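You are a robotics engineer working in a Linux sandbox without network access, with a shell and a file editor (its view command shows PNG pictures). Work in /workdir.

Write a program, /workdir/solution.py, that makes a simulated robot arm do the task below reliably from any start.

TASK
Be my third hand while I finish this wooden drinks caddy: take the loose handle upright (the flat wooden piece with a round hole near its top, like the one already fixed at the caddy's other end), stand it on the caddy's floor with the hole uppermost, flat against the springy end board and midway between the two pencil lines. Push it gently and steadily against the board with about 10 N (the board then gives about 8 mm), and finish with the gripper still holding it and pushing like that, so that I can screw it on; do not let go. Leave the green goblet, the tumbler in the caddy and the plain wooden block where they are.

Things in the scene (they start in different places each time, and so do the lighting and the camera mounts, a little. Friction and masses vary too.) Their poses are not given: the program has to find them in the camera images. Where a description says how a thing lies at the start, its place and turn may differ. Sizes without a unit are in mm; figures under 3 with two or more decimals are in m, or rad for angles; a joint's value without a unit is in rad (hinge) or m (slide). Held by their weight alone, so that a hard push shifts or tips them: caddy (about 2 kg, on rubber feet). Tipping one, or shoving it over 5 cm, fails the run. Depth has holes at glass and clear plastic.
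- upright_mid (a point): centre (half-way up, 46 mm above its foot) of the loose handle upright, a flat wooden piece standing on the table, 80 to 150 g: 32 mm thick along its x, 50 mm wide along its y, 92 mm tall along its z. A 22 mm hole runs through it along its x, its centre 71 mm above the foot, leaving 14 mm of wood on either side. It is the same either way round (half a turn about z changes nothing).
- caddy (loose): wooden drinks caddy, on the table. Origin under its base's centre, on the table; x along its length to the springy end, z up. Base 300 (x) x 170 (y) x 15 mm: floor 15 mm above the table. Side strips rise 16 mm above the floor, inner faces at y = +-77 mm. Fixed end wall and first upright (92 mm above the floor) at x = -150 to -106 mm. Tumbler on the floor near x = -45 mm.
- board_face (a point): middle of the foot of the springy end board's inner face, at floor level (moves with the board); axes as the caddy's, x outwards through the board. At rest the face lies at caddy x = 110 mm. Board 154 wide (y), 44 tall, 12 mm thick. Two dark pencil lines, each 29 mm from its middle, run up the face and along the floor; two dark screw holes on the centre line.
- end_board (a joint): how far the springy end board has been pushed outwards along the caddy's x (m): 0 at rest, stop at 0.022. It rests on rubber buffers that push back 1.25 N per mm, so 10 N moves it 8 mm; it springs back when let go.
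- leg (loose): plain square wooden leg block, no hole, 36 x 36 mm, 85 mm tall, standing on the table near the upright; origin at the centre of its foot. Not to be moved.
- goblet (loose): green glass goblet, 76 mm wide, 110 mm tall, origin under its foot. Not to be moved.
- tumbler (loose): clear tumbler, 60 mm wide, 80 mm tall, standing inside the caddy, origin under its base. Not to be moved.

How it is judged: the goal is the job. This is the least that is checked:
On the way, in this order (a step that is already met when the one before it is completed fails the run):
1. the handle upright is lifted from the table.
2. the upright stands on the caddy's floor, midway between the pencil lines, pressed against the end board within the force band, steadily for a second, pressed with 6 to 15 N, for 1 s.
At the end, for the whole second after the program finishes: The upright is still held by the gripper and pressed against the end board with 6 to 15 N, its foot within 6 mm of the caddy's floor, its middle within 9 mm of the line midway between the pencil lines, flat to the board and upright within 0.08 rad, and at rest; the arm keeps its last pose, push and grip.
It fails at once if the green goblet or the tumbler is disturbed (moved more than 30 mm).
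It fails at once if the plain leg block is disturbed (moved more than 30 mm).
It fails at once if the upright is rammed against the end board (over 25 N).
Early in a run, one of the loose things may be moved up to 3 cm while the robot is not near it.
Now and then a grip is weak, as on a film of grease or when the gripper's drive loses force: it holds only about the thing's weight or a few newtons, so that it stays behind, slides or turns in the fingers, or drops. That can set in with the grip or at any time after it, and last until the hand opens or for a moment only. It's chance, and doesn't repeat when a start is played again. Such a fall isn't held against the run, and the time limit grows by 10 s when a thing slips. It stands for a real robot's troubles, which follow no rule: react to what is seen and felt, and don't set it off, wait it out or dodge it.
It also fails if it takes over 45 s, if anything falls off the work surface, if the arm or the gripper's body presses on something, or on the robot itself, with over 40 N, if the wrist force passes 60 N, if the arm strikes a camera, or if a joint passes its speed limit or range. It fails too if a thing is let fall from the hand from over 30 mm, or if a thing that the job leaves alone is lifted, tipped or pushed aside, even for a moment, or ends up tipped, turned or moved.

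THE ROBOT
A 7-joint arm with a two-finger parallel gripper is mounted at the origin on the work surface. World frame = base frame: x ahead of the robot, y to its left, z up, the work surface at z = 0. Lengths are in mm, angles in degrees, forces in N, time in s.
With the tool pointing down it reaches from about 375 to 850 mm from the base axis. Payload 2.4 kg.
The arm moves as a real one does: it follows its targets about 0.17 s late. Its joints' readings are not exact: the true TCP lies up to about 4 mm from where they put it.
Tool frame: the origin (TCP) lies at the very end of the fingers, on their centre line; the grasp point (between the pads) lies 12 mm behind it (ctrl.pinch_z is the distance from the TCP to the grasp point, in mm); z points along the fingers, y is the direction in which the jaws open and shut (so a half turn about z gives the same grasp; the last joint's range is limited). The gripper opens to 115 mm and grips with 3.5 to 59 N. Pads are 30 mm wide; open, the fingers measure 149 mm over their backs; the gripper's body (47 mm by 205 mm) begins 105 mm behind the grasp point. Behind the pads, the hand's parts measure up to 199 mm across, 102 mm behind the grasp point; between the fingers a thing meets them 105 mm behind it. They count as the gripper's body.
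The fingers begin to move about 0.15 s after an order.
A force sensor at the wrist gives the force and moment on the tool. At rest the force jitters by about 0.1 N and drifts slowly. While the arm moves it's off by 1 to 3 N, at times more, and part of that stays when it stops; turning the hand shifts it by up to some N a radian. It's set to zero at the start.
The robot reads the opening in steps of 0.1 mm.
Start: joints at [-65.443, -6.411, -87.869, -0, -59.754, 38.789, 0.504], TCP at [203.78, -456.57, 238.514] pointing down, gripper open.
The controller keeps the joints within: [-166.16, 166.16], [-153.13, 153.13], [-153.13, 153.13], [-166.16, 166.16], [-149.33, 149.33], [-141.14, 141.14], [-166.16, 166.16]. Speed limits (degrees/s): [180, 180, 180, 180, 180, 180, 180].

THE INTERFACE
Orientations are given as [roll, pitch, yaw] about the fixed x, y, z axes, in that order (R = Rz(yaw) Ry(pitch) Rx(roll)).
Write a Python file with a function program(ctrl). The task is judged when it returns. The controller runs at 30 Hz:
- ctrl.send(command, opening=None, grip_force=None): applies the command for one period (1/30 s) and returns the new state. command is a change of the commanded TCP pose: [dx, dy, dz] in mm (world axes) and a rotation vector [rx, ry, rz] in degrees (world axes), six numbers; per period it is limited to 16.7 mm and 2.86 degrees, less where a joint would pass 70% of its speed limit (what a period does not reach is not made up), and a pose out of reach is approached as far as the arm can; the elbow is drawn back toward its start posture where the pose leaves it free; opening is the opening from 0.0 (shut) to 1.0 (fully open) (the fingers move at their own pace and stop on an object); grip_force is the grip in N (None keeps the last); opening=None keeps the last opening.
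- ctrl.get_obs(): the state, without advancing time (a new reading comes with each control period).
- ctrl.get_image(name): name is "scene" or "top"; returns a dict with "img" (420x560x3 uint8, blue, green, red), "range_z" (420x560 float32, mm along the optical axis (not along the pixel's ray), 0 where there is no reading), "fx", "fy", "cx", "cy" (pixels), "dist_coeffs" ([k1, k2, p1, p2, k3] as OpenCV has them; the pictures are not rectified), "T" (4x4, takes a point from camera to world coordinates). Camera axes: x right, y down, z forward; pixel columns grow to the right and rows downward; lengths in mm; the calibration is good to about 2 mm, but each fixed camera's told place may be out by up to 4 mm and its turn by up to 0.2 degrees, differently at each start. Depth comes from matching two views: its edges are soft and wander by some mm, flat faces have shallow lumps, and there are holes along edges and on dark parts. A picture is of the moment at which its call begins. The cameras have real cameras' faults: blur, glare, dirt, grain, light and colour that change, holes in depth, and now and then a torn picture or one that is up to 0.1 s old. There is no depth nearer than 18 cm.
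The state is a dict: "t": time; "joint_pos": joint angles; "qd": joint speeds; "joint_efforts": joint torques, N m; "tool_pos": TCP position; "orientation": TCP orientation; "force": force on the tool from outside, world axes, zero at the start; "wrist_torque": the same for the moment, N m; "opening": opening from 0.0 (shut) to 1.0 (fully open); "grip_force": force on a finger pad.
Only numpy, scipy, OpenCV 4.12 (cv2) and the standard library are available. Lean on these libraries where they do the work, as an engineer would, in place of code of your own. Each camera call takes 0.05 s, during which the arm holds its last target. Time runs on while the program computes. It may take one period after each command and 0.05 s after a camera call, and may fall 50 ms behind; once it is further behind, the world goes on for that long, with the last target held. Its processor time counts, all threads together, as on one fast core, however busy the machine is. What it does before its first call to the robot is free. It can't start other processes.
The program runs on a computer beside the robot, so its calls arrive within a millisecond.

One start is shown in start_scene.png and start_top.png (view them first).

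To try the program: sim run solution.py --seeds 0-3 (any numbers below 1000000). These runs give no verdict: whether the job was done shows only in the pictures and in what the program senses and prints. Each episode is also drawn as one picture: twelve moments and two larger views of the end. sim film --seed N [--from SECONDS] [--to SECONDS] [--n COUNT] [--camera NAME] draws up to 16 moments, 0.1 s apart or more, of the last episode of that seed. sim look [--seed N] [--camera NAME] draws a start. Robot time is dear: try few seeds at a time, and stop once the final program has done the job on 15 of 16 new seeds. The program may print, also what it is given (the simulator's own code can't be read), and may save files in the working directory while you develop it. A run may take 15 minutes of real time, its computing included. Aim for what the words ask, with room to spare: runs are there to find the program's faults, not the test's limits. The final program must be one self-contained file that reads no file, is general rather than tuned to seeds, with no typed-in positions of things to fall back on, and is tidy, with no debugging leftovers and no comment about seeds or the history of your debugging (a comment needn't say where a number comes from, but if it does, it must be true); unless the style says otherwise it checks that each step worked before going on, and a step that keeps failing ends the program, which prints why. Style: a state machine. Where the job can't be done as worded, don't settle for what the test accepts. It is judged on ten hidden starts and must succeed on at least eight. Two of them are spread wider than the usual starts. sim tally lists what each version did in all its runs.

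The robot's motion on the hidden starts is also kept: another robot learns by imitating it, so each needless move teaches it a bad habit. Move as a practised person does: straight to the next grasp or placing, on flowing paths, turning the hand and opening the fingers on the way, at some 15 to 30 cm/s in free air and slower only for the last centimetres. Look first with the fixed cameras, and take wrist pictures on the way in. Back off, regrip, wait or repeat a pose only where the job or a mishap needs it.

View /workdir/start_scene.png

View /workdir/start_top.png

```bash
cd /workdir; ls -la; sim --help; sim run --help; sim look --help; sim film --help; nproc; python3 -c "import cv2,scipy,numpy;print(cv2.__version__,scipy.__version__,numpy.__version__)"; python3 -c "import matplotlib"
```

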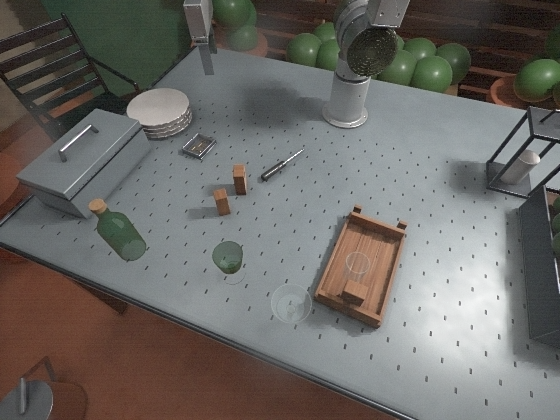

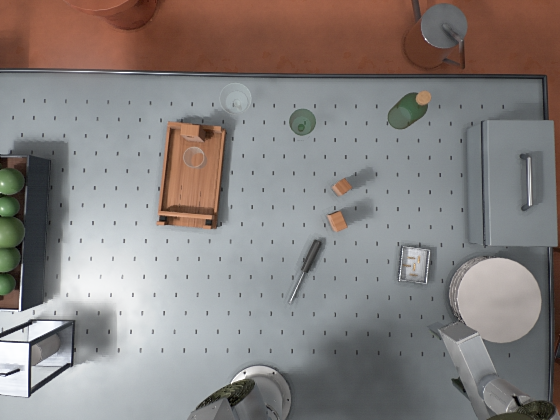

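```text
total 644
drwxr-xr-x  3 agent agent   4096 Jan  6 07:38 .
drwxr-xr-x 23 root  root    4096 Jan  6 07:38 ..
drwxr-xr-x  2 agent agent   4096 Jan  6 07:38 pics
-rw-r--r--  1 agent agent 359577 Jan  1  1970 start_scene.png
-rw-r--r--  1 agent agent 284537 Jan  1  1970 start_top.png
usage: sim [-h] {run,look,film,tally} ...

positional arguments:
  {run,look,film,tally}

options:
  -h, --help            show this help message and exit
usage: sim run [-h] [--seeds SEEDS] [--film] program

positional arguments:
  program

options:
  -h, --help     show this help message and exit
  --seeds SEEDS
  --film
usage: sim look [-h] [--seed SEED] [--camera CAMERA]

options:
  -h, --help       show this help message and exit
  --seed SEED
  --camera CAMERA
usage: sim film [-h] [--seed SEED] [--from START] [--to STOP] [--n N]
                [--camera CAMERA]

options:
  -h, --help       show this help message and exit
  --seed SEED
  --from START
  --to STOP
  --n N
  --camera CAMERA
4
4.12.0 1.16.1 2.3.5
Traceback (most recent call last):
  File "<string>", line 1, in <module>
    import matplotlib
ModuleNotFoundError: No module named 'matplotlib'
```

```bash
cd /workdir; mkdir -p dev data; cat > dev/grab.py <<'E'
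import pickle,time,os,glob
def program(ctrl):
    o=ctrl.get_obs()
    d={'obs':o,'scene':[],'top':[]}
    for i in range(3):
        for n in('scene','top'): d[n].append(ctrl.get_image(n))
    print(o, [a for a in dir(ctrl) if not a.startswith('_')], ctrl.pinch_z)
    for n in('scene','top'):
        print({k:v for k,v in d[n][0].items() if k not in('img','range_z')})
    pickle.dump(d,open('/workdir/data/g_%d.pkl'%time.time_ns(),'wb'))
E
time sim run dev/grab.py --seeds 0-7; ls -la data pics
```

```text
seed 0: ran (1.6 s)
  peaks (forces smoothed over 0.04 s; joint_speed as a share of its limit): {'wrist_N': 1.22, 'joint_speed': 0.01}
  printed:
    {'t': 0.0, 'joint_pos': array([-6.54446733e+01, -6.11023470e+00, -8.84787503e+01,  7.96238106e-02,
           -5.98932128e+01,  3.87733510e+01,  5.05217615e-01]), 'qd': array([-0.2318416 ,  1.1274418 , -1.56277327,  0.19814576, -0.55580196,
            0.3646352 ,  0.00858324]), 'joint_efforts': array([ 2.13514359e-03, -3.40340655e+01,  3.90485278e+01, -1.74375176e+00,
            2.71405807e+00,  1.07509823e-01,  4.06416017e-03]), 'tool_pos': array([ 201.93404001, -450.95196959,  230.0172068 ]), 'orientation': array([179.93019945,  -1.03572681, 114.06202695]), 'force': array([0., 0., 0.]), 'wrist_torque': array([-0.00177499, -0.00114813, -0.00266987]), 'grip_force': 0.0, 'opening': 0.9999219562955255} ['MotionError', 'get_image', 'get_obs', 'pinch_z', 'send'] 11.5
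    {'fx': 305.08333333333337, 'fy': 305.08333333333337, 'cx': 279.7916666666667, 'cy': 209.79166666666666, 'dist_coeffs': array([0., 0., 0., 0., 0.]), 'T': array([[-3.78572827e-01,  7.81474650e-01, -4.95963694e-01,
             1.03199790e+03],
           [ 9.25555529e-01,  3.22778084e-01, -1.97892072e-01,
             1.31713342e+02],
           [ 5.43857326e-03, -5.33958500e-01, -8.45493194e-01,
             8.00907034e+02],
           [ 0.00000000e+00,  0.00000000e+00,  0.00000000e+00,
             1.00000000e+00]])}
    {'fx': 419.3, 'fy': 419.3, 'cx': 281.16249999999997, 'cy': 184.29999999999998, 'dist_coeffs': array([ 0.16, -0.22,  0.  ,  0.  ,  0.  ]), 'T': array([[-5.93238958e-03, -9.97422160e-01,  7.15111260e-02,
             5.17924528e+02],
           [-9.99980248e-01,  5.76872166e-03, -2.49501854e-03,
            -5.58787709e+01],
           [ 2.07605900e-03, -7.15245150e-02, -9.97436682e-01,
             1.26053502e+03],
           [ 0.00000000e+00,  0.00000000e+00,  0.00000000e+00,
             1.00000000e+00]])}
seed 1: ran (1.6 s)
  peaks (forces smoothed over 0.04 s; joint_speed as a share of its limit): {'wrist_N': 1.22, 'joint_speed': 0.01}
  printed:
    {'t': 0.0, 'joint_pos': array([-6.54440705e+01, -6.10968227e+00, -8.84795909e+01,  7.90237933e-02,
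           -5.98930425e+01,  3.87749454e+01,  5.04026145e-01]), 'qd': array([-0.22360459,  1.14836084, -1.45530555,  0.24687547, -0.54873126,
            0.32187872,  0.02472103]), 'joint_efforts': array([ 2.69743248e-03, -3.40298815e+01,  3.90505392e+01, -1.73877122e+00,
            2.71778509e+00,  1.09116758e-01,  3.99865056e-03]), 'tool_pos': array([ 201.92761182, -450.93751638,  230.00526485]), 'orientation': array([179.93079716,  -1.03853737, 114.06373248]), 'force': array([0., 0., 0.]), 'wrist_torque': array([ 0.00263465, -0.00602797,  0.00178343]), 'grip_force': 0.0, 'opening': 0.9999219562955255} ['MotionError', 'get_image', 'get_obs', 'pinch_z', 'send'] 11.5
    {'fx': 305.08333333333337, 'fy': 305.08333333333337, 'cx': 279.7916666666667, 'cy': 209.79166666666666, 'dist_coeffs': array([0., 0., 0., 0., 0.]), 'T': array([[-3.16778371e-01,  7.95109818e-01, -5.17157462e-01,
             1.03392609e+03],
           [ 9.48484712e-01,  2.68598810e-01, -1.68022115e-01,
             1.09715382e+02],
           [ 5.31184592e-03, -5.43741718e-01, -8.39235800e-01,
             7.64447885e+02],
           [ 0.00000000e+00,  0.00000000e+00,  0.00000000e+00,
             1.00000000e+00]])}
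    {'fx': 419.3, 'fy': 419.3, 'cx': 281.16249999999997, 'cy': 184.29999999999998, 'dist_coeffs': array([ 0.16, -0.22,  0.  ,  0.  ,  0.  ]), 'T': array([[-2.02105939e-02, -9.96540213e-01,  8.06172118e-02,
             5.02892058e+02],
           [-9.99794932e-01,  2.02475882e-02, -3.58652095e-04,
            -4.60611913e+01],
           [-1.27489287e-03, -8.06079284e-02, -9.96745071e-01,
             1.28318241e+03],
           [ 0.00000000e+00,  0.00000000e+00,  0.00000000e+00,
             1.00000000e+00]])}
seed 2: ran (1.6 s)
  peaks (forces smoothed over 0.04 s; joint_speed as a share of its limit): {'wrist_N': 1.22, 'joint_speed': 0.01}
  printed:
    {'t': 0.0, 'joint_pos': array([-6.54432592e+01, -6.10966164e+00, -8.84792032e+01,  7.95675983e-02,
           -5.98936983e+01,  3.87754290e+01,  5.04427873e-01]), 'qd': array([-0.14039958,  1.17083522, -1.4823664 ,  0.15708054, -0.55568482,
            0.29313733,  0.00730902]), 'joint_efforts': array([ 2.05966329e-03, -3.40337219e+01,  3.90442859e+01, -1.74379739e+00,
            2.71520431e+00,  1.07793783e-01, -4.61457680e-04]), 'tool_pos': array([ 201.93575304, -450.92751712,  230.00770737]), 'orientation': array([179.93027223,  -1.03931483, 114.06422547]), 'force': array([0., 0., 0.]), 'wrist_torque': array([ 0.00066353,  0.00346167, -0.00188536]), 'grip_force': 0.0, 'opening': 0.9999219562955255} ['MotionError', 'get_image', 'get_obs', 'pinch_z', 'send'] 11.5
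    {'fx': 305.08333333333337, 'fy': 305.08333333333337, 'cx': 279.7916666666667, 'cy': 209.79166666666666, 'dist_coeffs': array([0., 0., 0., 0., 0.]), 'T': array([[-3.83696291e-01,  7.75228949e-01, -5.01794015e-01,
             1.05194711e+03],
           [ 9.23370569e-01,  3.14541436e-01, -2.20114694e-01,
             1.36258804e+02],
           [-1.28042727e-02, -5.47799016e-01, -8.36511977e-01,
             7.88659222e+02],
           [ 0.00000000e+00,  0.00000000e+00,  0.00000000e+00,
             1.00000000e+00]])}
    {'fx': 419.3, 'fy': 419.3, 'cx': 281.16249999999997, 'cy': 184.29999999999998, 'dist_coeffs': array([ 0.16, -0.22,  0.  ,  0.  ,  0.  ]), 'T': array([[ 1.49209782e-02, -9.97011699e-01,  7.57960123e-02,
             5.12568169e+02],
           [-9.99577332e-01, -1.67649744e-02, -2.37506428e-02,
            -2.81494230e+01],
           [ 2.49503869e-02, -7.54095929e-02, -9.96840444e-01,
             1.28625731e+03],
           [ 0.00000000e+00,  0.00000000e+00,  0.00000000e+00,
             1.00000000e+00]])}
seed 3: ran (1.6 s)
  peaks (forces smoothed over 0.04 s; joint_speed as a share of its limit): {'wrist_N': 1.22, 'joint_speed': 0.01}
  printed:
    {'t': 0.0, 'joint_pos': array([-6.54438438e+01, -6.10977010e+00, -8.84798053e+01,  7.94990948e-02,
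           -5.98922312e+01,  3.87746278e+01,  5.04617951e-01]), 'qd': array([-1.69802258e-01,  1.18195231e+00, -1.52723908e+00,  1.70195581e-01,
           -5.82974849e-01,  2.44848954e-01, -3.66457115e-05]), 'joint_efforts': array([ 6.30747666e-03, -3.40319352e+01,  3.90464703e+01, -1.74761841e+00,
            2.71509553e+00,  1.10222260e-01,  4.87186160e-03]), 'tool_pos': array([ 201.93609349, -450.94177497,  230.00493938]), 'orientation': array([179.9303279 ,  -1.0375398 , 114.06343755]), 'force': array([0., 0., 0.]), 'wrist_torque': array([-0.00175348, -0.00243765, -0.00372759]), 'grip_force': 0.0, 'opening': 0.9999219562955255} ['MotionError', 'get_image', 'get_obs', 'pinch_z', 'send'] 11.5
    {'fx': 305.08333333333337, 'fy': 305.08333333333337, 'cx': 279.7916666666667, 'cy': 209.79166666666666, 'dist_coeffs': array([0., 0., 0., 0., 0.]), 'T': array([[-3.62671982e-01,  7.84275492e-01, -5.03369631e-01,
             1.05052018e+03],
           [ 9.31905080e-01,  3.02495054e-01, -2.00124122e-01,
             1.20366384e+02],
           [-4.68562068e-03, -5.41672128e-01, -8.40576796e-01,
             7.89789331e+02],
           [ 0.00000000e+00,  0.00000000e+00,  0.00000000e+00,
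             1.00000000e+00]])}
    {'fx': 419.3, 'fy': 419.3, 'cx': 281.16249999999997, 'cy': 184.29999999999998, 'dist_coeffs': array([ 0.16, -0.22,  0.  ,  0.  ,  0.  ]), 'T': array([[ 2.33383567e-02, -9.98584043e-01,  4.78040727e-02,
             5.25830607e+02],
           [-9.99683424e-01, -2.28609941e-02,  1.05084014e-02,
            -4.50721843e+01],
           [-9.40067337e-03, -4.80341879e-02, -9.98801454e-01,
             1.28758957e+03],
           [ 0.00000000e+00,  0.00000000e+00,  0.00000000e+00,
             1.00000000e+00]])}
seed 4: ran (1.6 s)
  peaks (forces smoothed over 0.04 s; joint_speed as a share of its limit): {'wrist_N': 1.22, 'joint_speed': 0.01}
  printed:
    {'t': 0.0, 'joint_pos': array([-6.54439285e+01, -6.10965689e+00, -8.84793735e+01,  7.99824387e-02,
           -5.98929168e+01,  3.87745867e+01,  5.03309851e-01]), 'qd': array([-1.91799264e-01,  1.12575647e+00, -1.54198287e+00,  2.11430433e-01,
           -5.61371168e-01,  2.67838698e-01, -1.82693321e-04]), 'joint_efforts': array([ 3.56115119e-03, -3.40371080e+01,  3.90449414e+01, -1.74303010e+00,
            2.71319220e+00,  1.13301885e-01, -1.47502227e-03]), 'tool_pos': array([ 201.93809483, -450.93814919,  230.00690752]), 'orientation': array([179.929828  ,  -1.03786813, 114.0647349 ]), 'force': array([0., 0., 0.]), 'wrist_torque': array([ 0.00692369, -0.00497288,  0.00743525]), 'grip_force': 0.0, 'opening': 0.9999219562955255} ['MotionError', 'get_image', 'get_obs', 'pinch_z', 'send'] 11.5
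    {'fx': 305.08333333333337, 'fy': 305.08333333333337, 'cx': 279.7916666666667, 'cy': 209.79166666666666, 'dist_coeffs': array([0., 0., 0., 0., 0.]), 'T': array([[-3.43114632e-01,  7.76849879e-01, -5.27993007e-01,
             1.04830522e+03],
           [ 9.39283020e-01,  2.81112378e-01, -1.96782211e-01,
             1.46055473e+02],
           [-4.44486690e-03, -5.63453722e-01, -8.26135671e-01,
             7.87717479e+02],
           [ 0.00000000e+00,  0.00000000e+00,  0.00000000e+00,
             1.00000000e+00]])}
    {'fx': 419.3, 'fy': 419.3, 'cx': 281.16249999999997, 'cy': 184.29999999999998, 'dist_coeffs': array([ 0.16, -0.22,  0.  ,  0.  ,  0.  ]), 'T': array([[ 1.33719082e-02, -9.96367339e-01,  8.41030231e-02,
             5.03537986e+02],
           [-9.99814418e-01, -1.21566922e-02,  1.49447125e-02,
            -5.88737211e+01],
           [-1.38680089e-02, -8.42872544e-02, -9.96344989e-01,
             1.28744541e+03],
           [ 0.00000000e+00,  0.00000000e+00,  0.00000000e+00,
             1.00000000e+00]])}
seed 5: ran (1.6 s)
  peaks (forces smoothed over 0.04 s; joint_speed as a share of its limit): {'wrist_N': 1.22, 'joint_speed': 0.01}
  printed:
    {'t': 0.0, 'joint_pos': array([-6.54437984e+01, -6.11029606e+00, -8.84795302e+01,  7.85798419e-02,
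           -5.98928023e+01,  3.87738292e+01,  5.03127278e-01]), 'qd': array([-0.20314144,  1.10083904, -1.49899399,  0.19726767, -0.55814598,
            0.20807895, -0.03284119]), 'joint_efforts': array([ 5.30627182e-03, -3.40381243e+01,  3.90487761e+01, -1.74954426e+00,
            2.71243719e+00,  1.06754702e-01,  5.77157235e-03]), 'tool_pos': array([ 201.93076949, -450.94774371,  230.01142722]), 'orientation': array([179.93120327,  -1.03650168, 114.06483518]), 'force': array([0., 0., 0.]), 'wrist_torque': array([-0.00058513,  0.00156621,  0.00251065]), 'grip_force': 0.0, 'opening': 0.9999219562955255} ['MotionError', 'get_image', 'get_obs', 'pinch_z', 'send'] 11.5
    {'fx': 305.08333333333337, 'fy': 305.08333333333337, 'cx': 279.7916666666667, 'cy': 209.79166666666666, 'dist_coeffs': array([0., 0., 0., 0., 0.]), 'T': array([[-3.88638002e-01,  7.76533558e-01, -4.95939650e-01,
             1.03737517e+03],
           [ 9.21308499e-01,  3.34690943e-01, -1.97920747e-01,
             1.18244236e+02],
           [ 1.22944069e-02, -5.33832938e-01, -8.45500586e-01,
             7.87612797e+02],
           [ 0.00000000e+00,  0.00000000e+00,  0.00000000e+00,
             1.00000000e+00]])}
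    {'fx': 419.3, 'fy': 419.3, 'cx': 281.16249999999997, 'cy': 184.29999999999998, 'dist_coeffs': array([ 0.16, -0.22,  0.  ,  0.  ,  0.  ]), 'T': array([[-1.48602415e-02, -9.97685841e-01,  6.63485882e-02,
             5.11806876e+02],
           [-9.99752525e-01,  1.37268259e-02, -1.75060866e-02,
            -3.35653477e+01],
           [ 1.65548192e-02, -6.65923133e-02, -9.97642923e-01,
             1.27453063e+03],
           [ 0.00000000e+00,  0.00000000e+00,  0.00000000e+00,
             1.00000000e+00]])}
seed 6: ran (1.6 s)
  peaks (forces smoothed over 0.04 s; joint_speed as a share of its limit): {'wrist_N': 1.22, 'joint_speed': 0.01}
  printed:
    {'t': 0.0, 'joint_pos': array([-6.54447275e+01, -6.11039507e+00, -8.84795520e+01,  7.92404900e-02,
           -5.98938987e+01,  3.87753249e+01,  5.04170238e-01]), 'qd': array([-0.17179976,  1.12134684, -1.53409813,  0.21559691, -0.57151017,
            0.26439728,  0.0051517 ]), 'joint_efforts': array([ 7.10935520e-03, -3.40300983e+01,  3.90487064e+01, -1.74300119e+00,
            2.71058840e+00,  1.09938426e-01,  1.07748894e-03]), 'tool_pos': array([ 201.9207255, -450.9316999,  230.0106311]), 'orientation': array([179.93058935,  -1.03902332, 114.0629657 ]), 'force': array([0., 0., 0.]), 'wrist_torque': array([0.00304603, 0.00110848, 0.00141277]), 'grip_force': 0.0, 'opening': 0.9999219562955255} ['MotionError', 'get_image', 'get_obs', 'pinch_z', 'send'] 11.5
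    {'fx': 305.08333333333337, 'fy': 305.08333333333337, 'cx': 279.7916666666667, 'cy': 209.79166666666666, 'dist_coeffs': array([0., 0., 0., 0., 0.]), 'T': array([[-3.41894230e-01,  7.94832979e-01, -5.01347056e-01,
             1.03318965e+03],
           [ 9.39738082e-01,  2.89640791e-01, -1.81660535e-01,
             1.24230419e+02],
           [ 8.20773381e-04, -5.33243610e-01, -8.45961334e-01,
             7.93732394e+02],
           [ 0.00000000e+00,  0.00000000e+00,  0.00000000e+00,
             1.00000000e+00]])}
    {'fx': 419.3, 'fy': 419.3, 'cx': 281.16249999999997, 'cy': 184.29999999999998, 'dist_coeffs': array([ 0.16, -0.22,  0.  ,  0.  ,  0.  ]), 'T': array([[ 1.19492011e-02, -9.98393532e-01,  5.53856613e-02,
             5.39857869e+02],
           [-9.99927416e-01, -1.20162936e-02, -8.78496375e-04,
            -6.00624032e+01],
           [ 1.54261547e-03, -5.53711438e-02, -9.98464650e-01,
             1.27550889e+03],
           [ 0.00000000e+00,  0.00000000e+00,  0.00000000e+00,
             1.00000000e+00]])}
seed 7: ran (1.6 s)
  peaks (forces smoothed over 0.04 s; joint_speed as a share of its limit): {'wrist_N': 1.22, 'joint_speed': 0.01}
  printed:
    {'t': 0.0, 'joint_pos': array([-6.54445066e+01, -6.10963633e+00, -8.84796804e+01,  7.83483535e-02,
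           -5.98929119e+01,  3.87740245e+01,  5.04138553e-01]), 'qd': array([-0.17296327,  1.15571474, -1.46989781,  0.16586354, -0.56221782,
            0.30115906, -0.02127639]), 'joint_efforts': array([ 1.07202213e-02, -3.40366231e+01,  3.90417478e+01, -1.73912938e+00,
            2.71288457e+00,  1.03011636e-01,  4.37167262e-03]), 'tool_pos': array([ 201.92163114, -450.9471142 ,  230.00429601]), 'orientation': array([179.93146068,  -1.03761567, 114.06308089]), 'force': array([0., 0., 0.]), 'wrist_torque': array([-0.00371821,  0.00249003,  0.00674565]), 'grip_force': 0.0, 'opening': 0.9999219562955255} ['MotionError', 'get_image', 'get_obs', 'pinch_z', 'send'] 11.5
    {'fx': 305.08333333333337, 'fy': 305.08333333333337, 'cx': 279.7916666666667, 'cy': 209.79166666666666, 'dist_coeffs': array([0., 0., 0., 0., 0.]), 'T': array([[-3.56148991e-01,  7.88586195e-01, -5.01288050e-01,
             1.02678209e+03],
           [ 9.34324913e-01,  2.92514780e-01, -2.03646900e-01,
             1.12880862e+02],
           [-1.39589701e-02, -5.40894552e-01, -8.40974572e-01,
             7.63129410e+02],
           [ 0.00000000e+00,  0.00000000e+00,  0.00000000e+00,
             1.00000000e+00]])}
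    {'fx': 419.3, 'fy': 419.3, 'cx': 281.16249999999997, 'cy': 184.29999999999998, 'dist_coeffs': array([ 0.16, -0.22,  0.  ,  0.  ,  0.  ]), 'T': array([[ 2.89236119e-02, -9.96250316e-01,  8.15397580e-02,
             5.00191157e+02],
           [-9.99492066e-01, -2.77326893e-02,  1.57005635e-02,
            -5.44312775e+01],
           [-1.33803745e-02, -8.19524582e-02, -9.96546416e-01,
             1.26668083e+03],
           [ 0.00000000e+00,  0.00000000e+00,  0.00000000e+00,
             1.00000000e+00]])}
8 run
data:
total 77224
drwxr-xr-x 2 agent agent    4096 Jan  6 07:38 .
drwxr-xr-x 5 agent agent    4096 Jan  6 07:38 ..
-rw-r--r-- 1 agent agent 9881551 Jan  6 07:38 g_1799221132067956231.pkl
-rw-r--r-- 1 agent agent 9881551 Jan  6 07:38 g_1799221132067962001.pkl
-rw-r--r-- 1 agent agent 9881551 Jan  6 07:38 g_1799221132120879419.pkl
-rw-r--r-- 1 agent agent 9881551 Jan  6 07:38 g_1799221132132813307.pkl
-rw-r--r-- 1 agent agent 9881551 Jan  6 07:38 g_1799221137400778975.pkl
-rw-r--r-- 1 agent agent 9881551 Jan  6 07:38 g_1799221137629378869.pkl
-rw-r--r-- 1 agent agent 9881551 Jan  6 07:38 g_1799221137838383088.pkl
-rw-r--r-- 1 agent agent 9881551 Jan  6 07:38 g_1799221137919397776.pkl

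pics:
total 8
drwxr-xr-x 2 agent agent 4096 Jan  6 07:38 .
drwxr-xr-x 5 agent agent 4096 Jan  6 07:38 ..

real	0m11.585s
user	0m0.022s
sys	0m0.009s
```

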